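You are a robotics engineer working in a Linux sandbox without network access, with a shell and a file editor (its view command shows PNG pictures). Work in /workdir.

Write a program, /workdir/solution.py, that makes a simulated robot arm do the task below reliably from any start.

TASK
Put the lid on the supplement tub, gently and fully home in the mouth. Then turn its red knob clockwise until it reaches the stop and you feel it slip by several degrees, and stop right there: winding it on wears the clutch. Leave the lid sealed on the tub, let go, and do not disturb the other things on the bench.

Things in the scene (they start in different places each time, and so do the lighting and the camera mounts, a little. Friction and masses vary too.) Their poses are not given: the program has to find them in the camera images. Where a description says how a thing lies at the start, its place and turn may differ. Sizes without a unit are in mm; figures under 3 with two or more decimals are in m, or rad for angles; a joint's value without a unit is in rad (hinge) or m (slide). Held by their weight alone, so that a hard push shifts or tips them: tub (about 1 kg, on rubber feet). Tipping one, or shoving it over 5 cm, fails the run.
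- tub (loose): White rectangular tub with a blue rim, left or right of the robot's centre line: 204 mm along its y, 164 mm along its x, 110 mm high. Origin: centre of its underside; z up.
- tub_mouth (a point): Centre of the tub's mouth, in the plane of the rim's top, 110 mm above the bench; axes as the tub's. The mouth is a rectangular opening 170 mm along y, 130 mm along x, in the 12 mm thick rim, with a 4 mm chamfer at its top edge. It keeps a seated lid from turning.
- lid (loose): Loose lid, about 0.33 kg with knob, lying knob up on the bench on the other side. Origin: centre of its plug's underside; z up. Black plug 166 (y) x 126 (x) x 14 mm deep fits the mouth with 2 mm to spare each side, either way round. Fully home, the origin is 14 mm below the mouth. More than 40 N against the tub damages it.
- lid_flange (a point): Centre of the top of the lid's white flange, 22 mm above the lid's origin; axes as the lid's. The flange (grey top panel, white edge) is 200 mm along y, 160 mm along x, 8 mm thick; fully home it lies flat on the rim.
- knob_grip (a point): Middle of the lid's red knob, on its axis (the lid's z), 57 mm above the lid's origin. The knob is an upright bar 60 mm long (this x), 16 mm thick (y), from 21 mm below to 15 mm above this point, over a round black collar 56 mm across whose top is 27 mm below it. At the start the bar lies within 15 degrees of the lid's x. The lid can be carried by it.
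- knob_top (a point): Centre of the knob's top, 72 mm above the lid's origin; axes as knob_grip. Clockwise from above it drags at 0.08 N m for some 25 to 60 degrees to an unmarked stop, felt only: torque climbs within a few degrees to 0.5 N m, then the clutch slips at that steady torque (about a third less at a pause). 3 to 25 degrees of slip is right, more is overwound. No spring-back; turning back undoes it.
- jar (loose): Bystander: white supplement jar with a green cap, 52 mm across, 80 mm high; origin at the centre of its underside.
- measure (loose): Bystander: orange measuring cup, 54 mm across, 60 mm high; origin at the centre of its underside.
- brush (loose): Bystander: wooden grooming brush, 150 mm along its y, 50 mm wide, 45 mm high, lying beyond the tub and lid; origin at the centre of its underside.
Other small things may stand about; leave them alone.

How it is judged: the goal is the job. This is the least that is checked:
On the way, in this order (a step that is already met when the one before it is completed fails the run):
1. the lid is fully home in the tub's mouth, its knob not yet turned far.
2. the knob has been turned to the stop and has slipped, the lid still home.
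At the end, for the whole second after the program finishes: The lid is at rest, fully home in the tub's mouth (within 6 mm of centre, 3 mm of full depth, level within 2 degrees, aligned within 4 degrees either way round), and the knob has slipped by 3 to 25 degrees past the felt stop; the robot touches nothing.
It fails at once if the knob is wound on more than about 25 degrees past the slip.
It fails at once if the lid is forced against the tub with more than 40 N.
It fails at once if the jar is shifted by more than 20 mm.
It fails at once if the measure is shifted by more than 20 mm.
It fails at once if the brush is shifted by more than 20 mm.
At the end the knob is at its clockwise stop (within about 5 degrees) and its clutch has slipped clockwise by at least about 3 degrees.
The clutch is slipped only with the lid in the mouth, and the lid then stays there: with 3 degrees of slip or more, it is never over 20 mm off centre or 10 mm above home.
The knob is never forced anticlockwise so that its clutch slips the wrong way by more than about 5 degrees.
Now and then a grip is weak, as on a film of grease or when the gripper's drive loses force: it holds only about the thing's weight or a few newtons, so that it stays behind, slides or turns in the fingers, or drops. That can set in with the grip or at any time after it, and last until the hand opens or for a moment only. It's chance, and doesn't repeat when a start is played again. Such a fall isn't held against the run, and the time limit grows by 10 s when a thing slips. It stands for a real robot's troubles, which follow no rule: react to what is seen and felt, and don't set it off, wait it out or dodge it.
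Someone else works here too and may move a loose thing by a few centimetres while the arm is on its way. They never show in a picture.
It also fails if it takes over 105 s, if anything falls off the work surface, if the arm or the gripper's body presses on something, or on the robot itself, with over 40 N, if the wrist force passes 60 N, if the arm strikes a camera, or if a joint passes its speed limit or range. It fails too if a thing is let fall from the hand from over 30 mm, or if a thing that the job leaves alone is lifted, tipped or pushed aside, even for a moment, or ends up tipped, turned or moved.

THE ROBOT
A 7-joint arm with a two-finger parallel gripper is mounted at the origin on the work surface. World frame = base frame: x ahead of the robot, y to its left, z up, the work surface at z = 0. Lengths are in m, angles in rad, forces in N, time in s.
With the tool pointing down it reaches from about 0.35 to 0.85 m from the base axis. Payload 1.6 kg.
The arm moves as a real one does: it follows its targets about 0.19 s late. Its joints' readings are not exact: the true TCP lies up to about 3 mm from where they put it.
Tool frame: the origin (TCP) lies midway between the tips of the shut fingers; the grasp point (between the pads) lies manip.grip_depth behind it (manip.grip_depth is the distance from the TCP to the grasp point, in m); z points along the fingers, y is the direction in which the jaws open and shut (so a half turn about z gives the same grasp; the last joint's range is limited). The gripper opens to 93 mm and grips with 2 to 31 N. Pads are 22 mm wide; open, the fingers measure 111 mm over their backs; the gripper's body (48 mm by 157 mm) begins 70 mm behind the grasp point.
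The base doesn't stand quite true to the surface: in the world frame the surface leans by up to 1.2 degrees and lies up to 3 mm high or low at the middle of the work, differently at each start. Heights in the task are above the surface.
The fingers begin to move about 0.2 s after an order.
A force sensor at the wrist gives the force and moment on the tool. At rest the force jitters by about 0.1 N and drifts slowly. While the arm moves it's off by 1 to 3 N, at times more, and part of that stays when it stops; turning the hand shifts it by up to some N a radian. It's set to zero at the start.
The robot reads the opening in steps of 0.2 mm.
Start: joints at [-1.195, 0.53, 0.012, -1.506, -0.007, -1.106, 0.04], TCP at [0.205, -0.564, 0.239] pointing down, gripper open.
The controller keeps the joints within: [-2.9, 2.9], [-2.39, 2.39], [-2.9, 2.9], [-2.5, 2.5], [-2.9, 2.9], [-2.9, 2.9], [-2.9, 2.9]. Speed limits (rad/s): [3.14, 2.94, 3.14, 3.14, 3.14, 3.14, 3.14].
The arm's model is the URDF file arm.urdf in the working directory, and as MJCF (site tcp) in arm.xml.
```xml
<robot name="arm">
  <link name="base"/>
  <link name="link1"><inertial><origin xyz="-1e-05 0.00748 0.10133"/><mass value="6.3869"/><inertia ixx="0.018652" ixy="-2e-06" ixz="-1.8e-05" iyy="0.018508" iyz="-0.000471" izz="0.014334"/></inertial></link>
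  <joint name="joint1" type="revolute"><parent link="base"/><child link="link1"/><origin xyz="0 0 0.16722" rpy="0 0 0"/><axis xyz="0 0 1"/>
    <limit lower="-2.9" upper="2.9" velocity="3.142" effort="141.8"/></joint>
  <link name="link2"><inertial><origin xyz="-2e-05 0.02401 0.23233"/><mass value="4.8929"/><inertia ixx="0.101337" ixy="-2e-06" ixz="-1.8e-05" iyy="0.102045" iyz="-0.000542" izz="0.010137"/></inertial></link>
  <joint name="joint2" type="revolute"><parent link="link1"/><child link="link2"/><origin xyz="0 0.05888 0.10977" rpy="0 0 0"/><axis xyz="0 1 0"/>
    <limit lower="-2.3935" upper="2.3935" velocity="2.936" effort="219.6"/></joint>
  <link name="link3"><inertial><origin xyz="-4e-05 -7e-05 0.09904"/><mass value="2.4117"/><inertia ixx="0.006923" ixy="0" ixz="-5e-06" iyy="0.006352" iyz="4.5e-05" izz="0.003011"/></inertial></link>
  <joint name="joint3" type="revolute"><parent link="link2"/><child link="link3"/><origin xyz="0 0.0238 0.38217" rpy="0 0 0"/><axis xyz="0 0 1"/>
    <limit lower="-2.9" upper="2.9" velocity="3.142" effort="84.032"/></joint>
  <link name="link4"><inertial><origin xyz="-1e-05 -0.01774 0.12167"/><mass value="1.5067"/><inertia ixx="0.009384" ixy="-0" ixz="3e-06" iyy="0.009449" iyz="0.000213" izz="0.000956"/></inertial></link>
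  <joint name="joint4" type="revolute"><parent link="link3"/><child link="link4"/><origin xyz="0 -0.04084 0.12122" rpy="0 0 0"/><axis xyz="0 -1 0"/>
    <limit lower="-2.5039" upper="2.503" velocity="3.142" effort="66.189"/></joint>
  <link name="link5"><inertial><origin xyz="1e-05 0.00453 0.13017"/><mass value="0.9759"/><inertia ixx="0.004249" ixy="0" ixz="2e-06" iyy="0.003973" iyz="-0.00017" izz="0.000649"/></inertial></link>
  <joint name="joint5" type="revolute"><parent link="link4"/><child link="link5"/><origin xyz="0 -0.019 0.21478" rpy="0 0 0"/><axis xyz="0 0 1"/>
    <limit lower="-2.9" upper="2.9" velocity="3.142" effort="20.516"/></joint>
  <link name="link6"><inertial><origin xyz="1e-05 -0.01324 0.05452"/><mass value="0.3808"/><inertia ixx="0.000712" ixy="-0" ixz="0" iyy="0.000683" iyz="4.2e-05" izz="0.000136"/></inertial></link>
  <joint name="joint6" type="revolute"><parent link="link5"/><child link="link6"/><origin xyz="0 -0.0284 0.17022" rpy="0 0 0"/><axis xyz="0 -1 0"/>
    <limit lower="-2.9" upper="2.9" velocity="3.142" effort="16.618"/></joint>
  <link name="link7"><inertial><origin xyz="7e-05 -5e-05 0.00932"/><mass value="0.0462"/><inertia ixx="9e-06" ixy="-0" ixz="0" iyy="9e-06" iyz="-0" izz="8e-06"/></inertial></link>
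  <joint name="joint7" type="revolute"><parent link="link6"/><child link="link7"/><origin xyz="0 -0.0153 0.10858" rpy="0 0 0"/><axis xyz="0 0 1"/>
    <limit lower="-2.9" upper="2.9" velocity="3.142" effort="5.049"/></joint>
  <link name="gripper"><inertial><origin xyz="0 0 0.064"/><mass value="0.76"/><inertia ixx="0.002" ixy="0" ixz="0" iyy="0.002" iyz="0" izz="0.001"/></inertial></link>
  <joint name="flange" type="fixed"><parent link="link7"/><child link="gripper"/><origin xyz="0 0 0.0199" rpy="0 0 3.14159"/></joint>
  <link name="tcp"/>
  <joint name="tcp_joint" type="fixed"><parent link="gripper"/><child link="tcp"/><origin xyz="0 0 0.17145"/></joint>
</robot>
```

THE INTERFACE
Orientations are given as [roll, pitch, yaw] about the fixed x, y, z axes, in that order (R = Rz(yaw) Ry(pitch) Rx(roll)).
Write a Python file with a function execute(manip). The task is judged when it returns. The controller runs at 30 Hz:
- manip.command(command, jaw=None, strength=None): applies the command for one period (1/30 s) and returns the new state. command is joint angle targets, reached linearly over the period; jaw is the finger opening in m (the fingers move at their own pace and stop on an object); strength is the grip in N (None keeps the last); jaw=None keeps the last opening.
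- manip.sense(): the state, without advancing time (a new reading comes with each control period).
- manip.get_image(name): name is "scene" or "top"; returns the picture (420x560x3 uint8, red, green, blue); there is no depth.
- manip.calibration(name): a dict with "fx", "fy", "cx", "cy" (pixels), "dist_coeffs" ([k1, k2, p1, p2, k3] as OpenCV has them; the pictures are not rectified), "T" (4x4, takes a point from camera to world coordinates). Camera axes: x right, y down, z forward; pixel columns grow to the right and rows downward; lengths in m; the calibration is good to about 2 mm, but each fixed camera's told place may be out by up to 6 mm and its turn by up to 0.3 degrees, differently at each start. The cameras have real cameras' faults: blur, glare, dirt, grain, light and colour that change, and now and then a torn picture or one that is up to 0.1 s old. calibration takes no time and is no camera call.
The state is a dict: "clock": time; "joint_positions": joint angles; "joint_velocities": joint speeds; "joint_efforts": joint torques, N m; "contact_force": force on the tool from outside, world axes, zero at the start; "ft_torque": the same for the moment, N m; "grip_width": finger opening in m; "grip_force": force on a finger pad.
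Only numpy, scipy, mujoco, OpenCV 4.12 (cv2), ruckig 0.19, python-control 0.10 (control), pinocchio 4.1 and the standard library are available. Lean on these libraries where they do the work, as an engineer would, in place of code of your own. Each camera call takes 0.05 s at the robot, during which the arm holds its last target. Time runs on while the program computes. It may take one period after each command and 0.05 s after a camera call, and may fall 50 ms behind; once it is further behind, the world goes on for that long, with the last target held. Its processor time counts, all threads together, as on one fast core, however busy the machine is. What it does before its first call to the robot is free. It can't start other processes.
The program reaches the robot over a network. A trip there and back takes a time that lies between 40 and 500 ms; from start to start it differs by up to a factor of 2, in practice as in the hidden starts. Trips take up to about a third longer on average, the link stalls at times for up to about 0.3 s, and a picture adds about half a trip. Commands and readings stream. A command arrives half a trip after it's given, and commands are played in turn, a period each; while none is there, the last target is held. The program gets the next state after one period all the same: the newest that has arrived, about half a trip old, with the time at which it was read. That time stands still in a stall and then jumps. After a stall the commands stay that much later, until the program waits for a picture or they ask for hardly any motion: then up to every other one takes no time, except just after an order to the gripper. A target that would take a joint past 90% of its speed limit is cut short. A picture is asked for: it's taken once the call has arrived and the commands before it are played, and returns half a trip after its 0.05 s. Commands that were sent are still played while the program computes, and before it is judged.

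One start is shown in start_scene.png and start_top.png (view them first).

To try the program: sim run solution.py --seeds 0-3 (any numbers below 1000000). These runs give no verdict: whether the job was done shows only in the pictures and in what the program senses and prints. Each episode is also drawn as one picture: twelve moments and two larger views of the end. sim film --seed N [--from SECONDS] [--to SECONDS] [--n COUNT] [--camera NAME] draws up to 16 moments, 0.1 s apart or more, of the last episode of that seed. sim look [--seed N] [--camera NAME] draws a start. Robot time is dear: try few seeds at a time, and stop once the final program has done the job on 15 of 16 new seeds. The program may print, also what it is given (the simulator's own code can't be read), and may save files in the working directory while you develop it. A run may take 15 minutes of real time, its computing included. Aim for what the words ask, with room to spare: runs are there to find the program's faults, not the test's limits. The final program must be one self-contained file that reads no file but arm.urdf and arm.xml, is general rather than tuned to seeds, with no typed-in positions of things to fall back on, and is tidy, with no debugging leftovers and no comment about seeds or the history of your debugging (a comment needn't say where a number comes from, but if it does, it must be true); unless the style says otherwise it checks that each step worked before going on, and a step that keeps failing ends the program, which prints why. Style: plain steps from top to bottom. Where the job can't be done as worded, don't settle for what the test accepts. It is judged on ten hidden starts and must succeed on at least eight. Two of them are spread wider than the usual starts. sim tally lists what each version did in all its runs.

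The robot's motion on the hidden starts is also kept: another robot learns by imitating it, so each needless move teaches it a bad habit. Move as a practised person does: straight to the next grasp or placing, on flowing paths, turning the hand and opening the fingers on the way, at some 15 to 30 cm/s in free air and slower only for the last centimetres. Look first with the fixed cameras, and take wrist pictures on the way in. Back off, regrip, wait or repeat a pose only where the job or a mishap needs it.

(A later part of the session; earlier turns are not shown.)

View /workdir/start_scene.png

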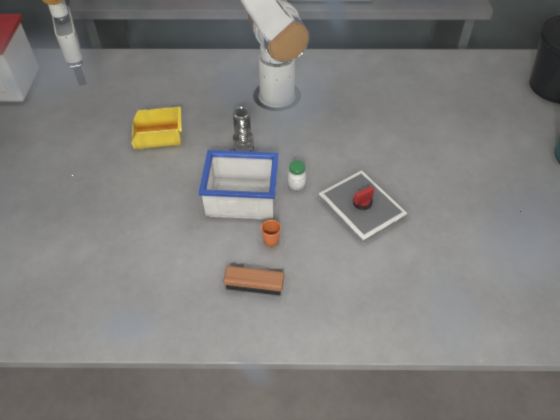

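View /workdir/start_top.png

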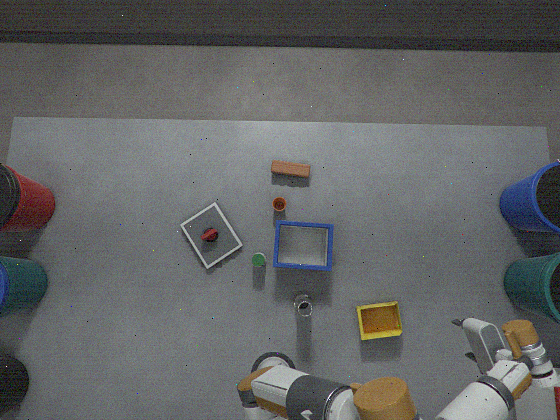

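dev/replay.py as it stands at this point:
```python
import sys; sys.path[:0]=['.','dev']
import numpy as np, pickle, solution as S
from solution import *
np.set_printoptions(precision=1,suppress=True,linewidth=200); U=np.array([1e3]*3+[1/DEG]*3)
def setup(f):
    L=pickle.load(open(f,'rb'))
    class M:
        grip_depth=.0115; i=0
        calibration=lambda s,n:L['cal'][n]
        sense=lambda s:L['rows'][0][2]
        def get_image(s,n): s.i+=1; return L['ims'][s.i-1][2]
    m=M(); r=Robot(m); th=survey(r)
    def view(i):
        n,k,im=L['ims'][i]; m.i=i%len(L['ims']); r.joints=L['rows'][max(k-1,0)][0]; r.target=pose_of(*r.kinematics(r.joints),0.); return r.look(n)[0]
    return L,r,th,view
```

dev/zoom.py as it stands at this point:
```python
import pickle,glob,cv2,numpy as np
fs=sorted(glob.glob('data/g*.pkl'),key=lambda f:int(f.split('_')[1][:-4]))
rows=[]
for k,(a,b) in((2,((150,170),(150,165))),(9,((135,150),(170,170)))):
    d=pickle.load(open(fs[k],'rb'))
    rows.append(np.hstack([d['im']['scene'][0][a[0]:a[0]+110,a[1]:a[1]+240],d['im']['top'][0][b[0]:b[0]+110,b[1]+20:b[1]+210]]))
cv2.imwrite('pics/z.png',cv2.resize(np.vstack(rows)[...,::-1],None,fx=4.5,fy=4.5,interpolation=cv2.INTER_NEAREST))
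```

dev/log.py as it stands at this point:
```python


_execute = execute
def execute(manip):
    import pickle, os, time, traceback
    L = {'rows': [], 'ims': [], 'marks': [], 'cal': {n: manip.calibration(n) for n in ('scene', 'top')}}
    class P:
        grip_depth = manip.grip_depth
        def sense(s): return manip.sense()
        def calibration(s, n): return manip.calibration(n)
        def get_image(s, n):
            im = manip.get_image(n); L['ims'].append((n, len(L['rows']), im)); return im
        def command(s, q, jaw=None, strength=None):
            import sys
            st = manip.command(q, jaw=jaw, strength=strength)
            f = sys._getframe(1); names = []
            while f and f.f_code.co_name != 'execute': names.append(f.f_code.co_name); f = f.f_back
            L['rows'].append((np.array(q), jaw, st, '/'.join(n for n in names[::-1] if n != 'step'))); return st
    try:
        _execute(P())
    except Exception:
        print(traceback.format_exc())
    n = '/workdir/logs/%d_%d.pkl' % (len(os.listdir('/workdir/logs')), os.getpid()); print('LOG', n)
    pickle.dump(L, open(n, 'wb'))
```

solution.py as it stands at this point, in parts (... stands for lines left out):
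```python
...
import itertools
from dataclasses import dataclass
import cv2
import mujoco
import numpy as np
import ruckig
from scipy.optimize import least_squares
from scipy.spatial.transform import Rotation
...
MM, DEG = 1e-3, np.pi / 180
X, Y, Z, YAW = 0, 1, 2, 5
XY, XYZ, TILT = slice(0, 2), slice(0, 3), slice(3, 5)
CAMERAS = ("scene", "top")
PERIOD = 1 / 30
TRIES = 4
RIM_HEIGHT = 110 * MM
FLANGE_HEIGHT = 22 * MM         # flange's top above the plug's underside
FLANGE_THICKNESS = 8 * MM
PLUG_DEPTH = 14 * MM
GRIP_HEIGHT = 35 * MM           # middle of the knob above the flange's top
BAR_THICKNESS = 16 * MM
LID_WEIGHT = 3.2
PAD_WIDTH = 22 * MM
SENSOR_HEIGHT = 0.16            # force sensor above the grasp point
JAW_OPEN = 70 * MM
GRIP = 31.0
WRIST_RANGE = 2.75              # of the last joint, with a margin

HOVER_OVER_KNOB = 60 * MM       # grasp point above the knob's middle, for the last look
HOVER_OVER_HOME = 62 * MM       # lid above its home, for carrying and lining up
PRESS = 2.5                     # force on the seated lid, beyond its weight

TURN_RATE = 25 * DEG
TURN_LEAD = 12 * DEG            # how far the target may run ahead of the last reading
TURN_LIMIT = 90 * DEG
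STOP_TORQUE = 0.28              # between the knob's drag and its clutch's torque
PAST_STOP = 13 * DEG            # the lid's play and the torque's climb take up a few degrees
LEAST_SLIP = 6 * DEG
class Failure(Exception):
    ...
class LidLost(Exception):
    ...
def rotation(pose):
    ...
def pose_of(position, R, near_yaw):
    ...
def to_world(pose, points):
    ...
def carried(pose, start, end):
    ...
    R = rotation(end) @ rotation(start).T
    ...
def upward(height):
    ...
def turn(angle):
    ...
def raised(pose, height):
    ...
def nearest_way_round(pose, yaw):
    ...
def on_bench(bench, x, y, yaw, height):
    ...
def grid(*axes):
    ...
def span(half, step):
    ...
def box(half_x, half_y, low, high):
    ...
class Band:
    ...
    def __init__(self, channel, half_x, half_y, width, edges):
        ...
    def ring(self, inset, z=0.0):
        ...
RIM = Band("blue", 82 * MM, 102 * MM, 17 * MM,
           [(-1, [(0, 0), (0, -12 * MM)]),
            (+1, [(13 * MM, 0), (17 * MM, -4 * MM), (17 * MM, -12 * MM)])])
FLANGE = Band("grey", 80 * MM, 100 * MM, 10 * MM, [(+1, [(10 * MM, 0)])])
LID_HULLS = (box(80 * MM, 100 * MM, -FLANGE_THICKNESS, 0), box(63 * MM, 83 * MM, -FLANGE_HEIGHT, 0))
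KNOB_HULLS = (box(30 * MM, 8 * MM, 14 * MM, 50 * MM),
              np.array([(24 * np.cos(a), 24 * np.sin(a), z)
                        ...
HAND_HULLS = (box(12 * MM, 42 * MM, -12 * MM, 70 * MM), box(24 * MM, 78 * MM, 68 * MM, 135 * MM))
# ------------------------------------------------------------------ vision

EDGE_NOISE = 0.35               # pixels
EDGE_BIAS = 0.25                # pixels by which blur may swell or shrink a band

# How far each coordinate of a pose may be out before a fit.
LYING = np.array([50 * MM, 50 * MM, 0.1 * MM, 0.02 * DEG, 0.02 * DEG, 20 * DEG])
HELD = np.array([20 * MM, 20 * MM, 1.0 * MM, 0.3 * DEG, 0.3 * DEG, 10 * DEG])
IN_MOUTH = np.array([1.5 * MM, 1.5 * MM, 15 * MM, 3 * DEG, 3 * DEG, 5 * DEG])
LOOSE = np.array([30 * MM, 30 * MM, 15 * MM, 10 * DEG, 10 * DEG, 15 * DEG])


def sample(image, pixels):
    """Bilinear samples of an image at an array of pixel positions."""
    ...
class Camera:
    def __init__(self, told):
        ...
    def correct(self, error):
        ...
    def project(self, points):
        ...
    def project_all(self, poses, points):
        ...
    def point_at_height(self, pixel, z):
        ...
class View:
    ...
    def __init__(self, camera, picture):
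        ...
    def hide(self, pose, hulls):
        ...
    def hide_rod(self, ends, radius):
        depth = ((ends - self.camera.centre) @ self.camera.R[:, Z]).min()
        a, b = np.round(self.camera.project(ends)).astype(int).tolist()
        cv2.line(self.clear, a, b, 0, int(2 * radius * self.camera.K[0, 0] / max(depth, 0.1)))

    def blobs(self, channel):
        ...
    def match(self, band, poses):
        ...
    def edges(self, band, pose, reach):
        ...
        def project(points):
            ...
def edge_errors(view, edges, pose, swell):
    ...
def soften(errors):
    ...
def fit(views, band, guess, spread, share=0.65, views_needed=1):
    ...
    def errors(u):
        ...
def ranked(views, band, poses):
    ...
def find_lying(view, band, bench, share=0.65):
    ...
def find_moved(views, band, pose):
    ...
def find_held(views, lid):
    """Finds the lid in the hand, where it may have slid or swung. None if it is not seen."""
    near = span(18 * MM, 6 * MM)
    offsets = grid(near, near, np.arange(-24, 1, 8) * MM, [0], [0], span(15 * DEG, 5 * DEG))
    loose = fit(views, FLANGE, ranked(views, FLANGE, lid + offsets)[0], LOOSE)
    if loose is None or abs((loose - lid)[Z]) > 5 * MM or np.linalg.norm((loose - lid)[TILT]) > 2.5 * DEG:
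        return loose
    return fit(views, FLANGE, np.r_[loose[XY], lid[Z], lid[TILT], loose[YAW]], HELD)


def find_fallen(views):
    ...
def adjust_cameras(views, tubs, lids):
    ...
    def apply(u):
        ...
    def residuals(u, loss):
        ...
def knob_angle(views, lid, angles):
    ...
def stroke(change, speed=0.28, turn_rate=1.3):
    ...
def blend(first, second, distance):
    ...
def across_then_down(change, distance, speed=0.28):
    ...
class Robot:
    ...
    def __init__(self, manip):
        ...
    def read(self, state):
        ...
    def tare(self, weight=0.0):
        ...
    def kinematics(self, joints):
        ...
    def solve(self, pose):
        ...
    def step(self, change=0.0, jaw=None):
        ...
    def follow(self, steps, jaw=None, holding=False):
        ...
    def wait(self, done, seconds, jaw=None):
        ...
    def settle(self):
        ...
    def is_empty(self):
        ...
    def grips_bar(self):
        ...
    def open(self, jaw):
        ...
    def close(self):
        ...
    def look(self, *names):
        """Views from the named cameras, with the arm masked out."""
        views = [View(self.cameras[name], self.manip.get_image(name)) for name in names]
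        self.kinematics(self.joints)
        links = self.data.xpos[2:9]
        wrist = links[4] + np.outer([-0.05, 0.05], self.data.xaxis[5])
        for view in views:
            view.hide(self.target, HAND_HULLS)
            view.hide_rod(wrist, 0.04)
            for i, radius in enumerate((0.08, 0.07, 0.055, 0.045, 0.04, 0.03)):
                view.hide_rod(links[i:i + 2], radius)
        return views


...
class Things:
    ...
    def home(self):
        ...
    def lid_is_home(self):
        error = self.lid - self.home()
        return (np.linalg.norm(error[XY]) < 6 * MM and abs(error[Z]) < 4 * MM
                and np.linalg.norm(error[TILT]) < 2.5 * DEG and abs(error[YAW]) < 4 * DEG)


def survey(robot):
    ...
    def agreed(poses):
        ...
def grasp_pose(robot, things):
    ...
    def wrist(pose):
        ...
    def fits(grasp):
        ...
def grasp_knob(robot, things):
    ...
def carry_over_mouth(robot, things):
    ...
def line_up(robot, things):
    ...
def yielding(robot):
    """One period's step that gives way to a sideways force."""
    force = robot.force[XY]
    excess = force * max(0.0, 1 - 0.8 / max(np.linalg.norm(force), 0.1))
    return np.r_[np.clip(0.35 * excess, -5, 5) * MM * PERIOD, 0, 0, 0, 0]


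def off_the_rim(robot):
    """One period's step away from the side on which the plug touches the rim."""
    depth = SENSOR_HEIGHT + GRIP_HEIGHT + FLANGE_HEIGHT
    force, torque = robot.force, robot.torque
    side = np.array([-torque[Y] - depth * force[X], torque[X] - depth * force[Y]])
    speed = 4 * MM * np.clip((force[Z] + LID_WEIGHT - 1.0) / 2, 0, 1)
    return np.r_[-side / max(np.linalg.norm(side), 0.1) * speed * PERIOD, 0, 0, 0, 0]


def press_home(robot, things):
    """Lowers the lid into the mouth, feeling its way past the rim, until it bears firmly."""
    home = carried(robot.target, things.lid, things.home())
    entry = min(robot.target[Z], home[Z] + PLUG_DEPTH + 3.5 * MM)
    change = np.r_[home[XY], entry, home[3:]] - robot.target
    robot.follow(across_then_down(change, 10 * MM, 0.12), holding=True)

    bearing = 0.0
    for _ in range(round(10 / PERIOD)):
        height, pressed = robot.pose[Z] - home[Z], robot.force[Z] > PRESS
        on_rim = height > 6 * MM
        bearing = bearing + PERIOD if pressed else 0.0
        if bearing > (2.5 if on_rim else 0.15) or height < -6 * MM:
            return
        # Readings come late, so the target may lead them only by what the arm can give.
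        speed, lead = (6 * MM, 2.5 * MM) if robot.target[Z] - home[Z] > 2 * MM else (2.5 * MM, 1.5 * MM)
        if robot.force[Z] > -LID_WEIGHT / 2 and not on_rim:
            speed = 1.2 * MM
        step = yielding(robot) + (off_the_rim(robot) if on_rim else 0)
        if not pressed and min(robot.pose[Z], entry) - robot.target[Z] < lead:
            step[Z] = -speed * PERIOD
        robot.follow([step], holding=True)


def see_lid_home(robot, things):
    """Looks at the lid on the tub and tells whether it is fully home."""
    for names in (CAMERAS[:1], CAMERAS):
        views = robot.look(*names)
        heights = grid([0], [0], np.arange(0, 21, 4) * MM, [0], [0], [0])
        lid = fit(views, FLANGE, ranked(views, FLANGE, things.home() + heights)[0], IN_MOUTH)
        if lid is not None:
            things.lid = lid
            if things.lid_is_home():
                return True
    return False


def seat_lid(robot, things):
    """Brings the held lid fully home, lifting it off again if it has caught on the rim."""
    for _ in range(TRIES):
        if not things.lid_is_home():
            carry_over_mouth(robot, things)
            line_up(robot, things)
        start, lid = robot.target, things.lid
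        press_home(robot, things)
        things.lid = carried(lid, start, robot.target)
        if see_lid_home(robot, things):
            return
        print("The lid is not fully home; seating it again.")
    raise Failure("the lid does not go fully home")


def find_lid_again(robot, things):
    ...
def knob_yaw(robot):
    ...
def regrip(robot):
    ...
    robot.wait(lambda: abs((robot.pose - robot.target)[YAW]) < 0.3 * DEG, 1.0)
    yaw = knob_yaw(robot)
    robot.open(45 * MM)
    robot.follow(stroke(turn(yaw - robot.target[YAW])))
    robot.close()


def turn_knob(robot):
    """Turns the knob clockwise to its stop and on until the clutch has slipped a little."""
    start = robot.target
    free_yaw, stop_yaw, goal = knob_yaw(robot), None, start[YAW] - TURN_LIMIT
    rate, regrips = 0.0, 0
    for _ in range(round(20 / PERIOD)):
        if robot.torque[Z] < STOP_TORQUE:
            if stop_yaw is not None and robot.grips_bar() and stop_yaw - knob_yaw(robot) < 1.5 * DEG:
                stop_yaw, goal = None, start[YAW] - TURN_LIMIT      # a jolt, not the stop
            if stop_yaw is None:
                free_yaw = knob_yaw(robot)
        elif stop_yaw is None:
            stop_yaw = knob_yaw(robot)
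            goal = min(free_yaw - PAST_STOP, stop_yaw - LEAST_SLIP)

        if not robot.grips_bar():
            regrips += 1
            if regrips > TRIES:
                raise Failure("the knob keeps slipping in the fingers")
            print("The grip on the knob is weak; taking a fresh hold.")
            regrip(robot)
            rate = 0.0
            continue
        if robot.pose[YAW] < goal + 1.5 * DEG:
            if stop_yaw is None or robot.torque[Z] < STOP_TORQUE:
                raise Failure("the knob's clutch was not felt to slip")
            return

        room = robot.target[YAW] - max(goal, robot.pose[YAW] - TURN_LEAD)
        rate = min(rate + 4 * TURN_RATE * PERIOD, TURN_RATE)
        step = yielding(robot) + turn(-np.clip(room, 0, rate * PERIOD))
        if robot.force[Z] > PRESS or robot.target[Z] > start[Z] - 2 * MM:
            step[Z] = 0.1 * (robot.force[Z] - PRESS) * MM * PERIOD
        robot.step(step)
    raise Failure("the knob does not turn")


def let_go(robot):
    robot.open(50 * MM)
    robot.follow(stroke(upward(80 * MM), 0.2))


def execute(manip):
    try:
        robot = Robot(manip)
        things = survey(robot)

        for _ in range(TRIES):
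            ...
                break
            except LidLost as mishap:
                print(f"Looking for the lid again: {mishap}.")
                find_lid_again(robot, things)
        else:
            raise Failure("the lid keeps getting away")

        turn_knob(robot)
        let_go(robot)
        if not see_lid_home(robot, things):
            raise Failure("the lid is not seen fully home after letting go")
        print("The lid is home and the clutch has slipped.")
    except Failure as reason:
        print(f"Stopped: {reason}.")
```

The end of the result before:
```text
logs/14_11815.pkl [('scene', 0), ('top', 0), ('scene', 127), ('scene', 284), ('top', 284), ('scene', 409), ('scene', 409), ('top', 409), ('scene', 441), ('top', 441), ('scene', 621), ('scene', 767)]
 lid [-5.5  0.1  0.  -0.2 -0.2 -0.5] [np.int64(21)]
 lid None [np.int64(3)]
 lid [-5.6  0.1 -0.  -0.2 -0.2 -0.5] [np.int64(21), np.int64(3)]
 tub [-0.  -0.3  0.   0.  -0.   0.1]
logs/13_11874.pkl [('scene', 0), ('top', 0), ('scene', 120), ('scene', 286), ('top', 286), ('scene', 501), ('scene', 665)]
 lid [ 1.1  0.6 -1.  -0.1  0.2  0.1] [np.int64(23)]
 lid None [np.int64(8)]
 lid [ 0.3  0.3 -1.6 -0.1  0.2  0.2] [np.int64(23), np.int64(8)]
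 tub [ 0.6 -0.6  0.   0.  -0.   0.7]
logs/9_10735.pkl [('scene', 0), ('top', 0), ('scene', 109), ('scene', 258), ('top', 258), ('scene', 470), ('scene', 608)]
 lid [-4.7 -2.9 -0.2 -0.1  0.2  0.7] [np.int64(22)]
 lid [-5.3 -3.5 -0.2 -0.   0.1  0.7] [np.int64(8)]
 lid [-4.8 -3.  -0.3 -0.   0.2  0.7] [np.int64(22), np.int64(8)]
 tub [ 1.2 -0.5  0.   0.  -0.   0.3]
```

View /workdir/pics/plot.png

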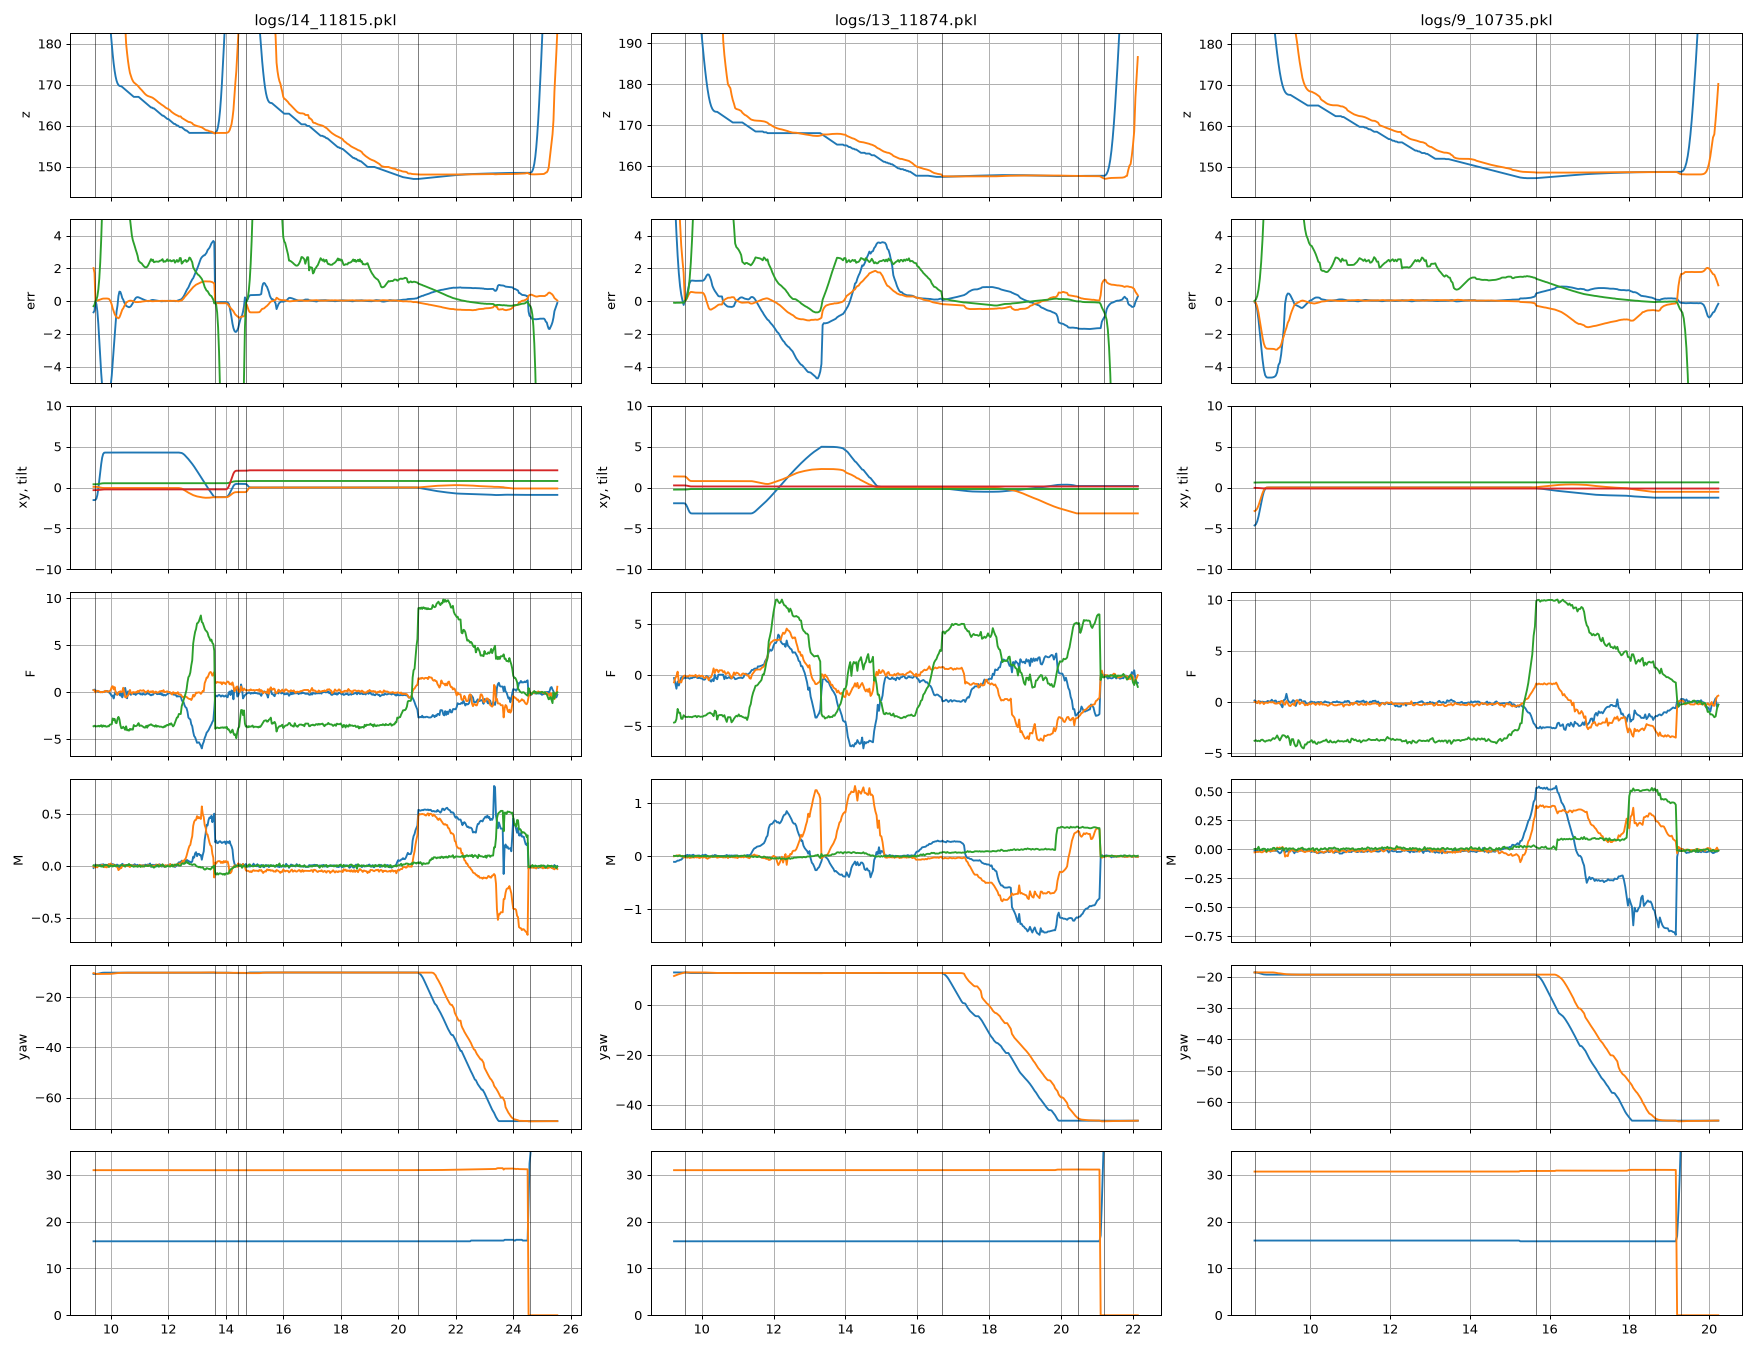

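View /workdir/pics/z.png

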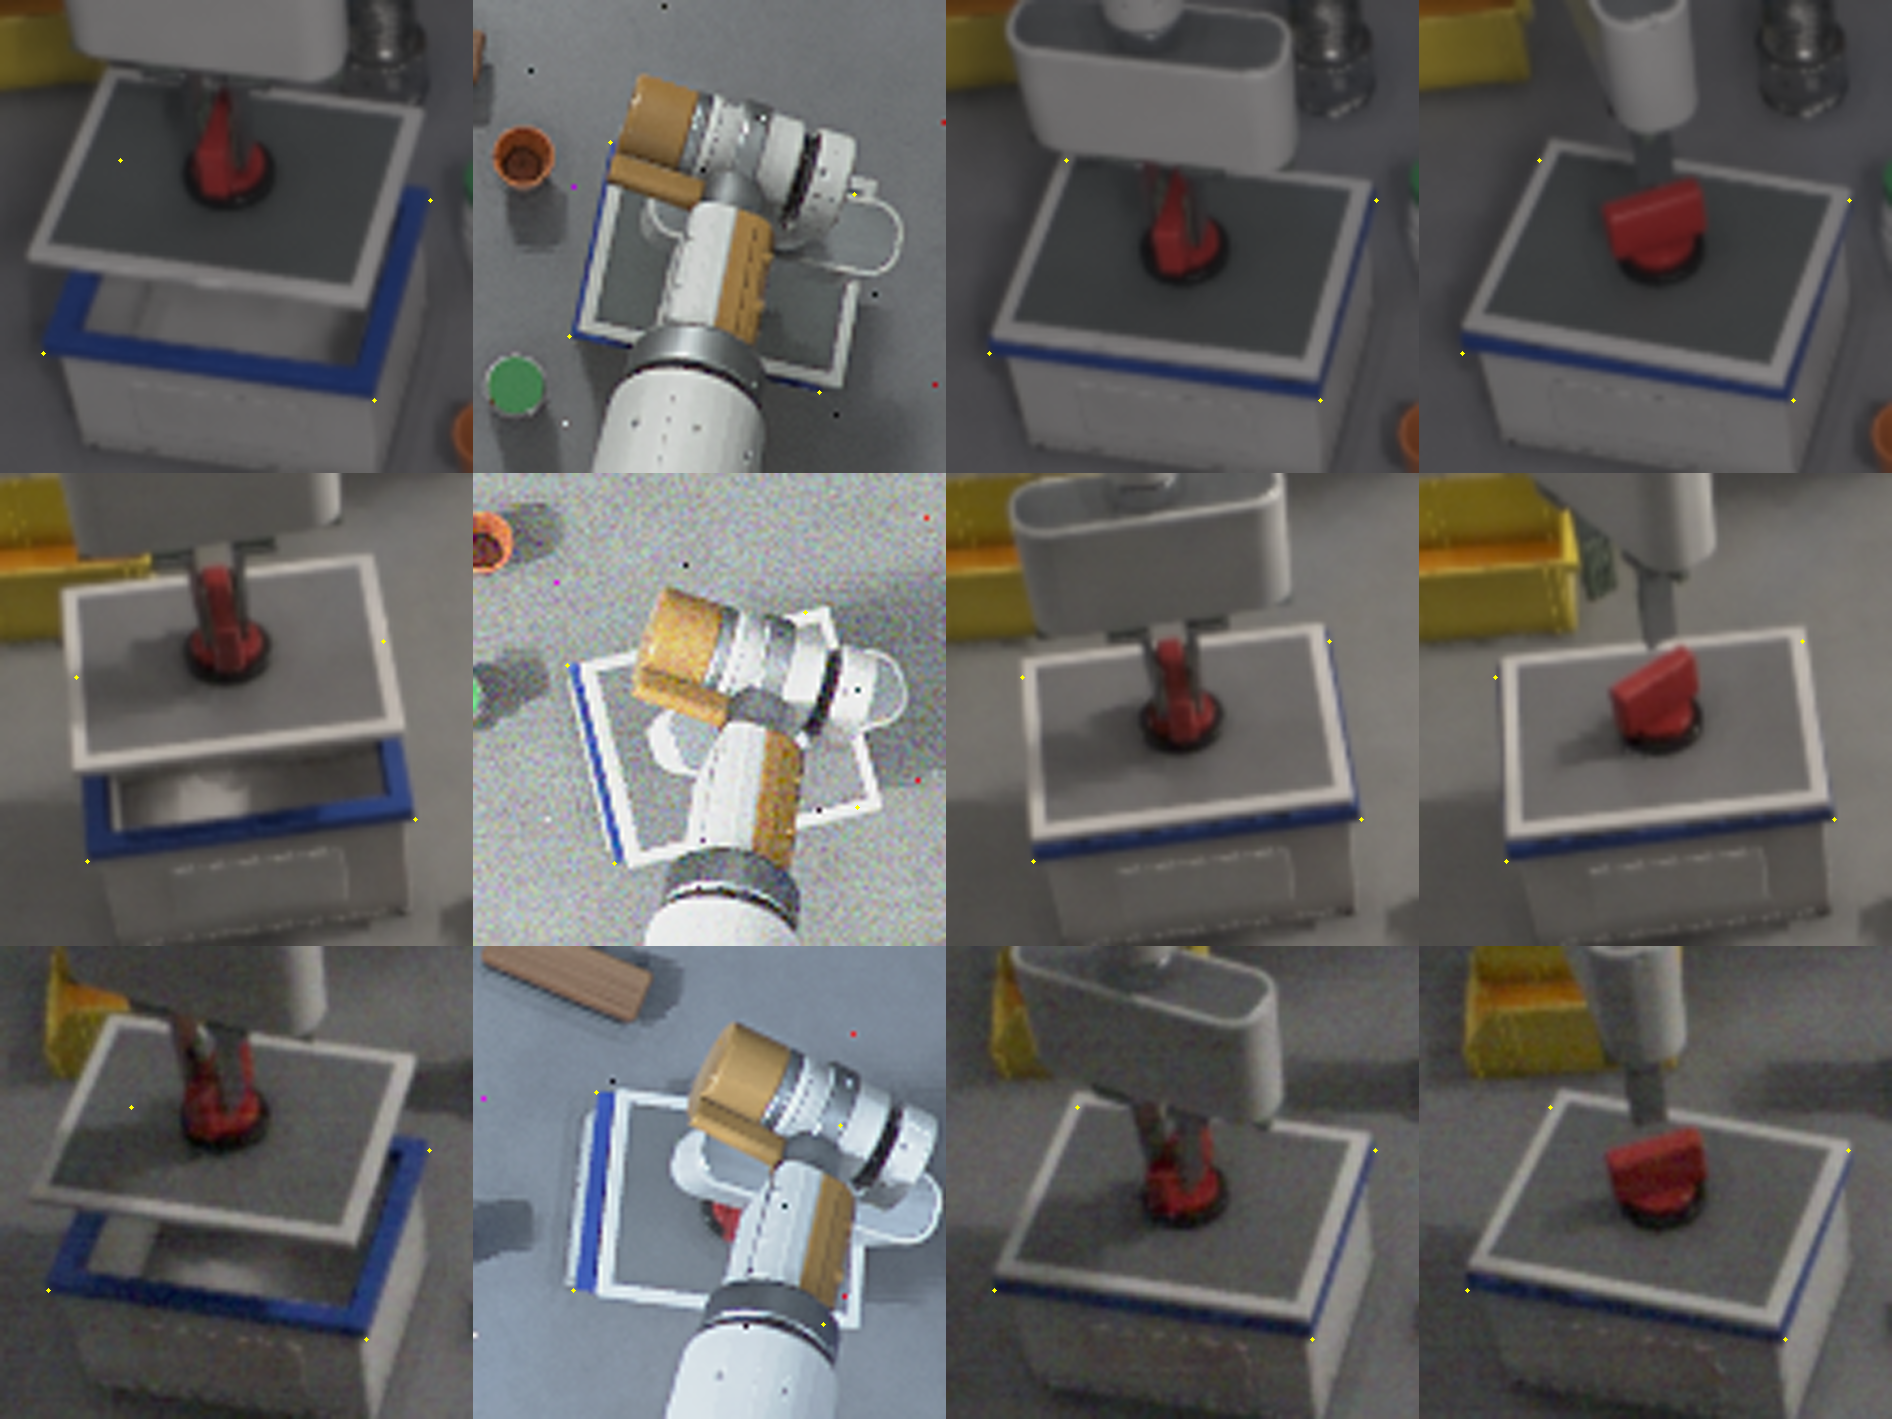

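```bash
cd /workdir; python - <<'E'
s=open('solution.py').read()
s=s.replace('''        depth = ((ends - self.camera.centre) @ self.camera.R[:, Z]).min()
        a, b = np.round(self.camera.project(ends)).astype(int).tolist()
        cv2.line(self.clear, a, b, 0, int(2 * radius * self.camera.K[0, 0] / max(depth, 0.1)))
''','''        points = np.linspace(*ends, 12)
        depths = np.maximum((points - self.camera.centre) @ self.camera.R[:, Z], 0.1)
        for pixel, depth in zip(np.round(self.camera.project(points)).astype(int).tolist(), depths):
            cv2.circle(self.clear, pixel, round(radius * self.camera.K[0, 0] / depth), 0, -1)
''')
s=s.replace("(0.08, 0.07, 0.055, 0.045, 0.04, 0.03)","(0.07, 0.06, 0.042, 0.032, 0.03, 0.025)").replace("np.outer([-0.05, 0.05], self.data.xaxis[5])","np.outer([-0.035, 0.045], self.data.xaxis[5])").replace("hide_rod(wrist, 0.04)","hide_rod(wrist, 0.032)")
open('solution.py','w').write(s)
E
cat > dev/t3.py <<'E'
from replay import *
import glob
tiles=[]
for f in sorted(glob.glob('logs/*.pkl'),key=lambda f:int(f[5:].split('_')[0]))[3:]:
    L,r,th,view=setup(f)
    vs=[view(3),view(4)]; hov=r.target.copy()
    zc=[pose_of(*r.kinematics(x[2]['joint_positions']),0.)[2] for x in L['rows'] if 'press_home' in x[3] and x[2]['contact_force'][2]>0][-1]
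    e=th.home()+upward(HOVER_OVER_HOME); truth=hov[2]-zc-HOVER_OVER_HOME
    lid=find_held(vs,e); lid[2]=e[2]; out=[]
    for vv,sz in((vs[:1],15),(vs,15),(vs,2.5)):
        sp=HELD.copy(); sp[2]=sz*MM
        p=fit(vv,FLANGE,lid,sp); out.append((p-e)[2]*1e3)
    c=vs[1].camera.project(e[:3]).astype(int); sl=np.s_[c[1]-55:c[1]+55,c[0]-55:c[0]+55]
    o=cv2.resize(L['ims'][4][2][sl],None,fx=4,fy=4,interpolation=cv2.INTER_CUBIC); m=cv2.resize(vs[1].clear[sl],None,fx=4,fy=4)>.5
    cv2.drawContours(o,cv2.findContours(m.astype(np.uint8),cv2.RETR_LIST,cv2.CHAIN_APPROX_NONE)[0],-1,(0,255,0),1); tiles.append(o)
    B=Band('blue',82*MM,102*MM,17*MM,RIM.edges[:1]); ys=[]
    for i in(-2,-1):
        v=view(i); l=fit([v],FLANGE,th.home(),IN_MOUTH); v.hide(raised(l,.004),[box(.08,.1,0,.001)]); t=fit([v],B,th.tub,LYING*[.06,.06,1,1,1,1],share=.1) 
        ed=v.edges(B,th.tub,1.5)[0]; ed=ed[ed[:,0]>.08]; er=edge_errors(v,ed,th.tub,0)*EDGE_NOISE; k=np.polyfit(ed[:,1],er*3.3e-3,1); ys+=[(l-th.home())[5]/DEG,k[0]/DEG,k[1]*1e3]
    print(f,'truth %.1f'%(truth*1e3),np.array(out),vs[1].edges(FLANGE,lid,1.5)[1],'lid yaw,tub yaw,x before/after',np.array(ys))
cv2.imwrite('pics/z.png',np.vstack([np.hstack(tiles[i:i+4]) for i in(0,4,8)])[...,::-1])
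E
python dev/t3.py
```

View /workdir/pics/z.png

```text
logs/3_7376.pkl truth -0.3 [-3.7 -1.2 -1.1] 14 lid yaw,tub yaw,x before/after [-0.1 -0.1  0.3 -1.3  0.1  0.3]
logs/4_7370.pkl truth 0.6 [-0.9  0.2  0.2] 17 lid yaw,tub yaw,x before/after [ 0.1  0.1 -0.1 -1.   0.5 -0.4]
logs/5_7373.pkl truth 0.5 [-3.9 -0.6 -0.6] 14 lid yaw,tub yaw,x before/after [ 0.1  0.1 -1.3 -1.   0.3 -1.4]
logs/6_7374.pkl truth 0.9 [-3.4 -0.6 -0.6] 17 lid yaw,tub yaw,x before/after [-0.2  0.1 -1.6 -1.4  0.9 -1.4]
logs/7_10731.pkl truth 1.6 [-0.3  0.7  0.7] 16 lid yaw,tub yaw,x before/after [ 0.2  0.2  0.1 -1.9  1.3 -1.1]
logs/8_10734.pkl truth 1.0 [5.6 0.4 0.3] 15 lid yaw,tub yaw,x before/after [ 0.   0.2  0.3 -1.1  0.6  0.1]
logs/9_10735.pkl truth 1.2 [-1.1 -0.3 -0.2] 10 lid yaw,tub yaw,x before/after [ 0.1 -0.  -0.2 -2.8  1.9  0.5]
logs/10_10729.pkl truth 0.8 [-3.3 -0.6 -0.5] 17 lid yaw,tub yaw,x before/after [-0.2  0.1 -1.7 -3.   1.5 -1. ]
logs/11_11818.pkl truth -0.3 [-6.8 -1.  -1. ] 14 lid yaw,tub yaw,x before/after [ 0.4  0.1 -0.2 -0.4  0.4 -0.2]
logs/12_11877.pkl truth 0.9 [-0.4  0.7  0.7] 13 lid yaw,tub yaw,x before/after [ 0.   0.2  0.1 -2.   1.  -1. ]
logs/13_11874.pkl truth -3.0 [-6.5 -4.  -3.3] 11 lid yaw,tub yaw,x before/after [ 0.1 -0.1 -0.9 -1.3  0.4 -0.6]
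logs/14_11815.pkl truth 4.0 [1.9 2.4 2.1] 13 lid yaw,tub yaw,x before/after [ 0.2 -0.2 -1.2 -3.2  1.7 -1.7]
```

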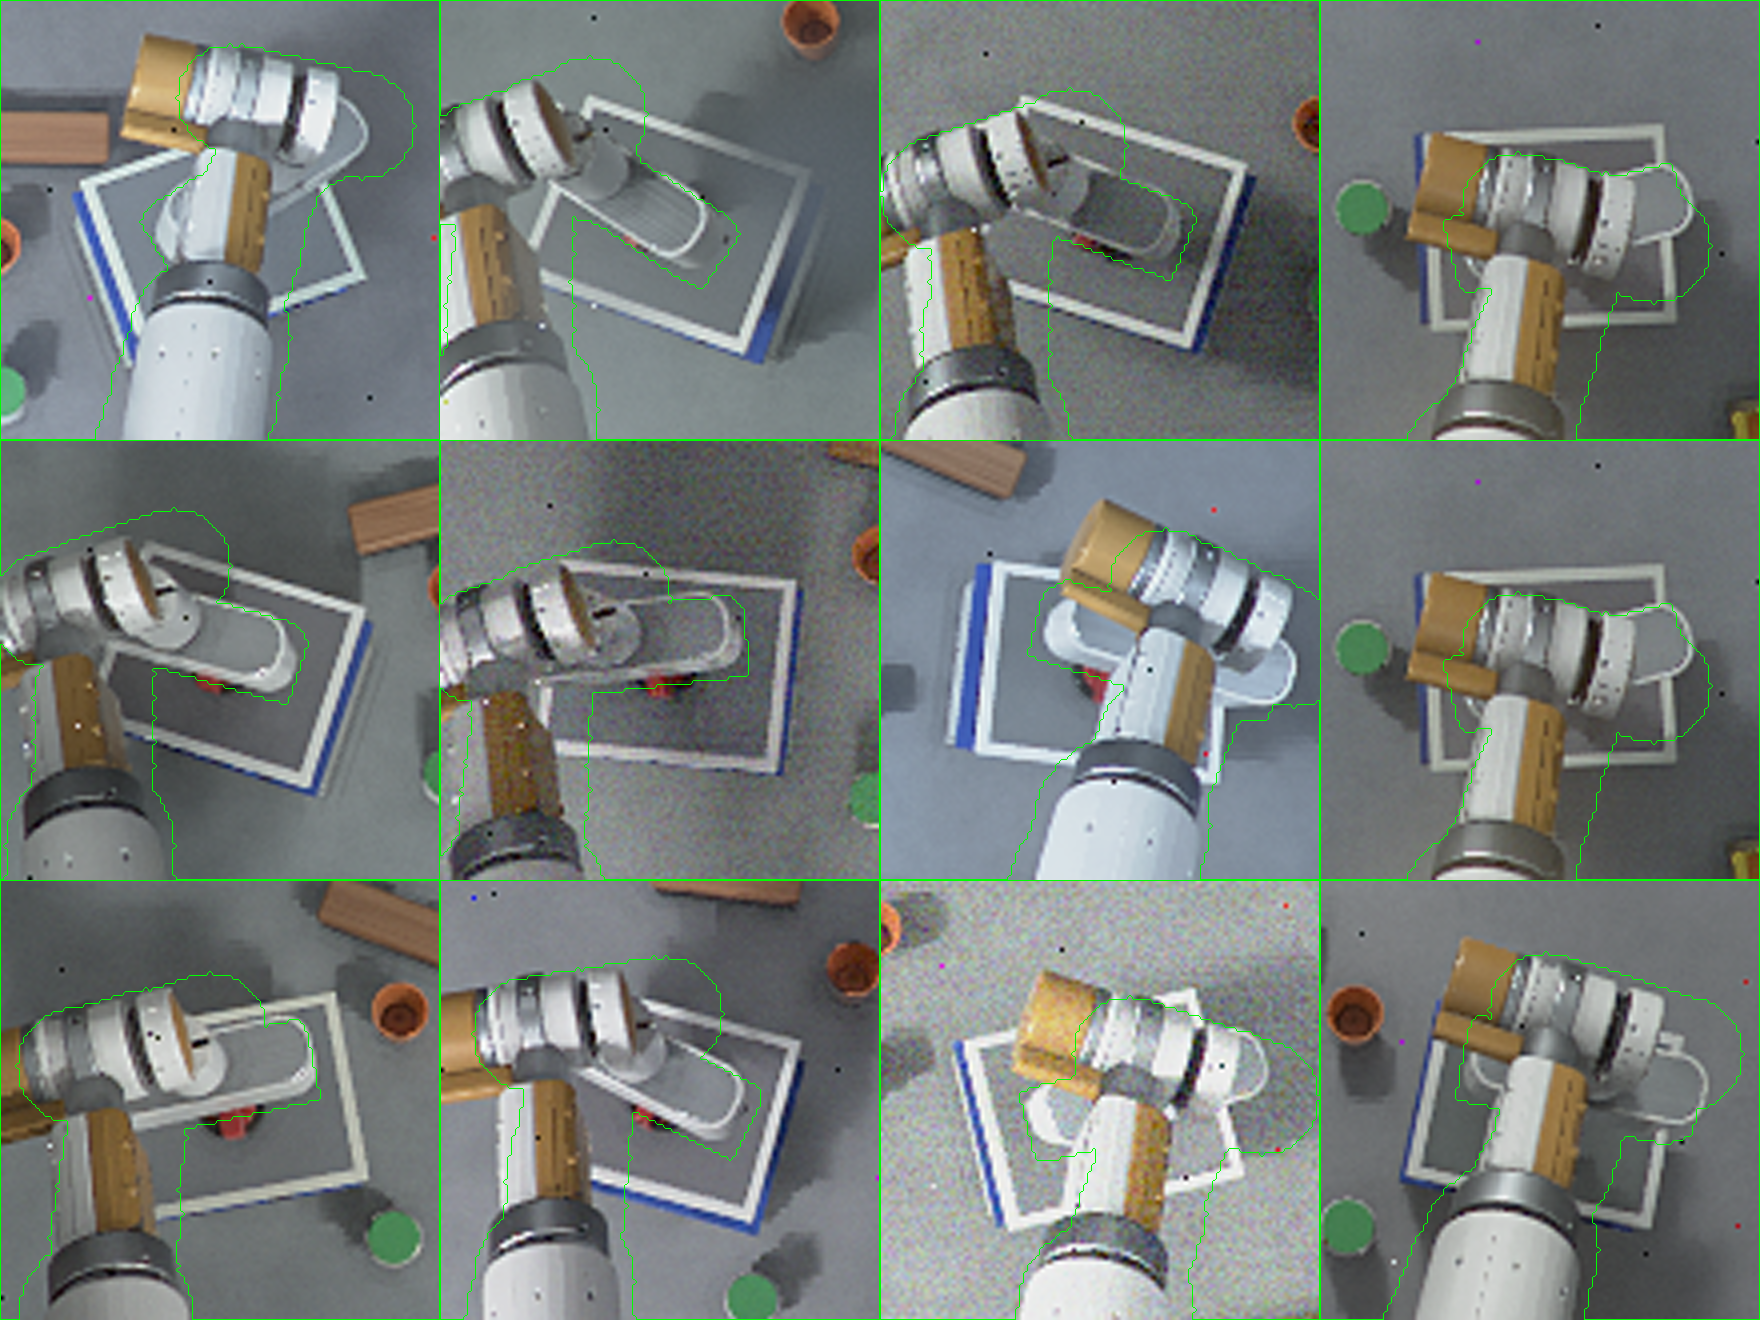

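```bash
cd /workdir; python - <<'E'
s=open('solution.py').read()
def rep(a,b):
    global s
    assert s.count(a)==1,a
    s=s.replace(a,b)
def between(a,b,new):
    global s
    i,j=s.index(a),s.index(b); s=s[:i]+new+s[j:]
rep("np.outer([-0.035, 0.045]","np.outer([-0.055, 0.02]")
rep("HELD = np.array([20 * MM, 20 * MM, 1.0 * MM","HELD = np.array([20 * MM, 20 * MM, 3 * MM")
rep("np.r_[loose[XY], lid[Z], lid[TILT], loose[YAW]], HELD)","np.r_[loose[XY], lid[Z], lid[TILT], loose[YAW]], HELD)")
rep("abs(error[Z]) < 4 * MM\n","-7 * MM < error[Z] < 4 * MM\n")
rep("PRESS = 2.5                     # force on the seated lid, beyond its weight\n",
"PRESS = 2.5                     # force beyond the lid's weight that shows it is seated\nHOLD_DOWN = 9.0                 # force that keeps the tub from turning with the knob\n")
between("def off_the_rim","def see_lid_home",'''def off_the_rim(robot):
    """One period's step away from the side on which the plug touches the rim, easing the load."""
    depth = SENSOR_HEIGHT + GRIP_HEIGHT + FLANGE_HEIGHT
    force, torque = robot.force, robot.torque
    side = np.array([-torque[Y] - depth * force[X], torque[X] - depth * force[Y]])
    away = -side / max(np.linalg.norm(side), 0.1) * 3 * MM
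    return np.r_[away, np.clip(0.25 * force[Z], 0, 2) * MM, 0, 0, 0] * PERIOD


def press_home(robot, things):
    """Lowers the lid into the mouth, feeling its way past the rim, until it bears firmly."""
    home = carried(robot.target, things.lid, things.home())
    entry = min(robot.target[Z], home[Z] + PLUG_DEPTH + 2.5 * MM)
    change = np.r_[home[XY], entry, home[3:]] - robot.target
    robot.follow(across_then_down(change, 10 * MM, 0.12), holding=True)

    seated = caught = 0.0
    for _ in range(round(12 / PERIOD)):
        height = robot.pose[Z] - home[Z]
        touching, pressed = robot.force[Z] > -LID_WEIGHT / 2, robot.force[Z] > PRESS
        on_rim = touching and height > 5 * MM
        caught += PERIOD * on_rim
        seated = seated + PERIOD if pressed and not on_rim else 0.0
        if seated > 0.15 or caught > 4.0 or height < -7 * MM:
            return
        step = yielding(robot)
        if on_rim:
            step += off_the_rim(robot)
        elif not pressed:
            # Readings come late, so the target may lead them only by what the arm can give.
            near = robot.target[Z] - home[Z] < 1.5 * MM
            speed, lead = (2.5 * MM, 1.8 * MM) if near else (7 * MM, 3.5 * MM)
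            room = robot.target[Z] - (min(robot.pose[Z], entry) - lead)
            step[Z] = -np.clip(room / 0.12, 0, 1.5 * MM if touching else speed) * PERIOD
        robot.follow([step], holding=True)


''')
between("def turn_knob","def let_go",'''def turn_knob(robot):
    """Turns the knob clockwise to its stop and on until the clutch has slipped a little.

    The hand holds the lid down, and gives way sideways so as to turn about the knob's own axis.
    """
    start = robot.target
    free_yaw = knob_yaw(robot)          # the last yaw at which the knob turned freely
    stiff_from = stiff_to = None        # the yaws between which the clutch has been felt
    rate, regrips = 0.0, 0
    for _ in range(round(20 / PERIOD)):
        yaw = knob_yaw(robot)
        if robot.torque[Z] > STOP_TORQUE:
            stiff_from, stiff_to = yaw if stiff_from is None else stiff_from, yaw
        elif stiff_from is None or (robot.grips_bar() and stiff_from - stiff_to < 1 * DEG):
            free_yaw, stiff_from = yaw, None
        if stiff_from is None:
            goal = start[YAW] - TURN_LIMIT
        else:
            goal = min(free_yaw - PAST_STOP, stiff_from - LEAST_SLIP)

        if not robot.grips_bar():
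            regrips += 1
            if regrips > TRIES:
                raise Failure("the knob keeps slipping in the fingers")
            print("The grip on the knob is weak; taking a fresh hold.")
            regrip(robot)
            rate = 0.0
            continue
        if robot.pose[YAW] < goal + 1.5 * DEG:
            if stiff_from is None or stiff_from - stiff_to < 3 * DEG:
                raise Failure("the knob's clutch was not felt to slip")
            return

        room = robot.target[YAW] - max(goal, robot.pose[YAW] - TURN_LEAD)
        rate = np.clip(room / 0.07, 0, min(rate + 4 * TURN_RATE * PERIOD, TURN_RATE))
        step = yielding(robot) + turn(-rate * PERIOD)
        if robot.force[Z] > HOLD_DOWN or robot.target[Z] > start[Z] - 2.5 * MM:
            step[Z] = 0.1 * (robot.force[Z] - HOLD_DOWN) * MM * PERIOD
        robot.step(step)
    raise Failure("the knob does not turn")


''')
rep('''        turn_knob(robot)
        let_go(robot)
''','''        try:
            turn_knob(robot)
        finally:
            let_go(robot)
''')
open('solution.py','w').write(s)
s=open('dev/log.py').read()
s=s.replace("            st = manip.command(q, jaw=jaw, strength=strength)\n","")
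s=s.replace("            L['rows']","            if 'INJECT' in globals(): jaw, strength = INJECT(names, jaw, strength, manip.sense())\n            st = manip.command(q, jaw=jaw, strength=strength)\n            L['rows']")
open('dev/log.py','w').write(s)
E
cat > dev/inj.py <<'E'

_I={'n':0,'done':False}
def INJECT(names,jaw,strength,st):
    I=_I
    if I['done']: return jaw,strength
    if PHASE in names or I['n']>0: I['n']+=1
    k=I['n']-START
    if k<0 or I['n']==0: return jaw,strength
    if (jaw is not None and jaw>.03) or k>=LEN:
        I['done']=True; return (0. if jaw is None and KIND=='loose' else jaw),strength
    return (.0185,strength) if KIND=='loose' else (jaw,2.)
E
cat > dev/inj.sh <<'E'
#!/bin/bash
# seed phase start len kind
cd /workdir; f=dev/inj_$1_$$.py; (cat solution.py dev/trace.py; echo "PHASE,START,LEN,KIND='$2',$3,$4,'$5'"; cat dev/inj.py dev/log.py) > $f
echo "=== $*"; sim run $f --seeds $1 | sed 's/(forces smoothed.*limit)//; s/array//g' | grep -v printed:; rm $f
E
chmod +x dev/inj.sh; dev/inj.sh 7 turn_knob 20 999 weak; dev/inj.sh 9 carry_over_mouth 0 14 loose; dev/inj.sh 5 carry_over_mouth 52 10 loose
```

```text
=== 7 turn_knob 20 999 weak
seed 7: ran (28.57 s, 0.06 s of it while the program computed)
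  peaks : {'wrist_N': 13.26, 'joint_speed': 0.23}
      survey (([ 525.1, -175.6,  109.1,    0.4,   -0.3,  -10.9]), ([539.2, 308. ,  68.4]), 0) 
      find_moved ('grey', ([0., 0., 0., 0., 0., 0.])) (0.03)
      find_held [-3.3  0.2  2.4 -0.2 -0.2 -0.2] (0.06)
      find_moved ('blue', ([0., 0., 0., 0., 0., 0.])) (0.07)
      pressed at [ 0.2 -0.1 -1.5 -0.  -0.  -0. ] [-2.   0.6  6.4]
      see_lid_home (True, ([ 0. , -0.5, -2.1,  0.5, -0.4, -0.1])) 
    The grip on the knob is weak; taking a fresh hold.
      see_lid_home (True, ([-0.1,  0.5, -1.8,  0.5, -0.4, -1. ])) 
    The lid is home and the clutch has slipped.
    LOG /workdir/logs/15_17976.pkl
seed 7 drawn, picture: /workdir/pics/film_32_7.png
1 run
=== 9 carry_over_mouth 0 14 loose
seed 9: ran (35.24 s, 0.44 s of it while the program computed)
  peaks : {'wrist_N': 14.39, 'joint_speed': 0.25}; upsets: ['lid was moved 22 mm at 5.1 s']
      survey (([ 464.5, -199.7,  111.9,   -0.3,    0.3,   11.2]), ([624.8, 197.6, -11.2]), 2) 
      find_moved ('grey', ([-19.1, -10.8,  -0. ,   0. ,   0. ,   0.1])) (0.05)
    Looking for the lid again: the lid slipped out of the fingers.
      find_fallen None (1.24)
      find_moved ('blue', ([0., 0., 0., 0., 0., 0.])) (0.10)
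      find_moved ('grey', ([0., 0., 0., 0., 0., 0.])) (0.03)
      find_held [-1.5 -0.1 -3.7 -0.   0.1  0.1] (0.07)
      find_moved ('blue', ([0., 0., 0., 0., 0., 0.])) (0.07)
      pressed at [ 0.1 -0.1 -0.8 -0.  -0.   0. ] [-2.1  0.9  6.7]
      see_lid_home (True, ([-0.1, -0.2, -1. ,  0.2,  0.1, -0. ])) 
      see_lid_home (True, ([-0.4,  1.3, -1.6,  0.2,  0.1, -0.4])) 
    The lid is home and the clutch has slipped.
    LOG /workdir/logs/16_18799.pkl
seed 9 drawn, picture: /workdir/pics/film_33_9.png
1 run
=== 5 carry_over_mouth 52 10 loose
seed 5: ran (36.11 s, 0.23 s of it while the program computed)
  peaks : {'wrist_N': 12.85, 'joint_speed': 0.3}
      survey (([ 489.1, -269.8,  106.9,    0.6,   -0. ,   -8.6]), ([614.7,  79.4, -29.1]), -10) 
      find_moved ('grey', ([0., 0., 0., 0., 0., 0.])) (0.04)
    Looking for the lid again: the lid slipped out of the fingers.
      find_fallen [593.4 -49.4  20.9   1.    0.1 -33.3] (0.68)
      find_moved ('blue', ([0., 0., 0., 0., 0., 0.])) (0.08)
      find_moved ('grey', ([0., 0., 0., 0., 0., 0.])) (0.04)
      find_held [-4.5 -3.4 -0.2 -0.1  0.   0.7] (0.09)
      find_moved ('blue', ([0., 0., 0., 0., 0., 0.])) (0.11)
      pressed at [ 0.2 -0.1 -1.1 -0.  -0.   0. ] [-2.   1.4  7.3]
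      see_lid_home (True, ([ 0.1, -0.4, -1.4,  0.2, -0.1,  0.1])) 
      see_lid_home (True, ([-0.1,  0.4, -2.7,  0. , -0.1, -0.2])) 
    The lid is home and the clutch has slipped.
    LOG /workdir/logs/17_19823.pkl
seed 5 drawn, picture: /workdir/pics/film_34_5.png
1 run
```

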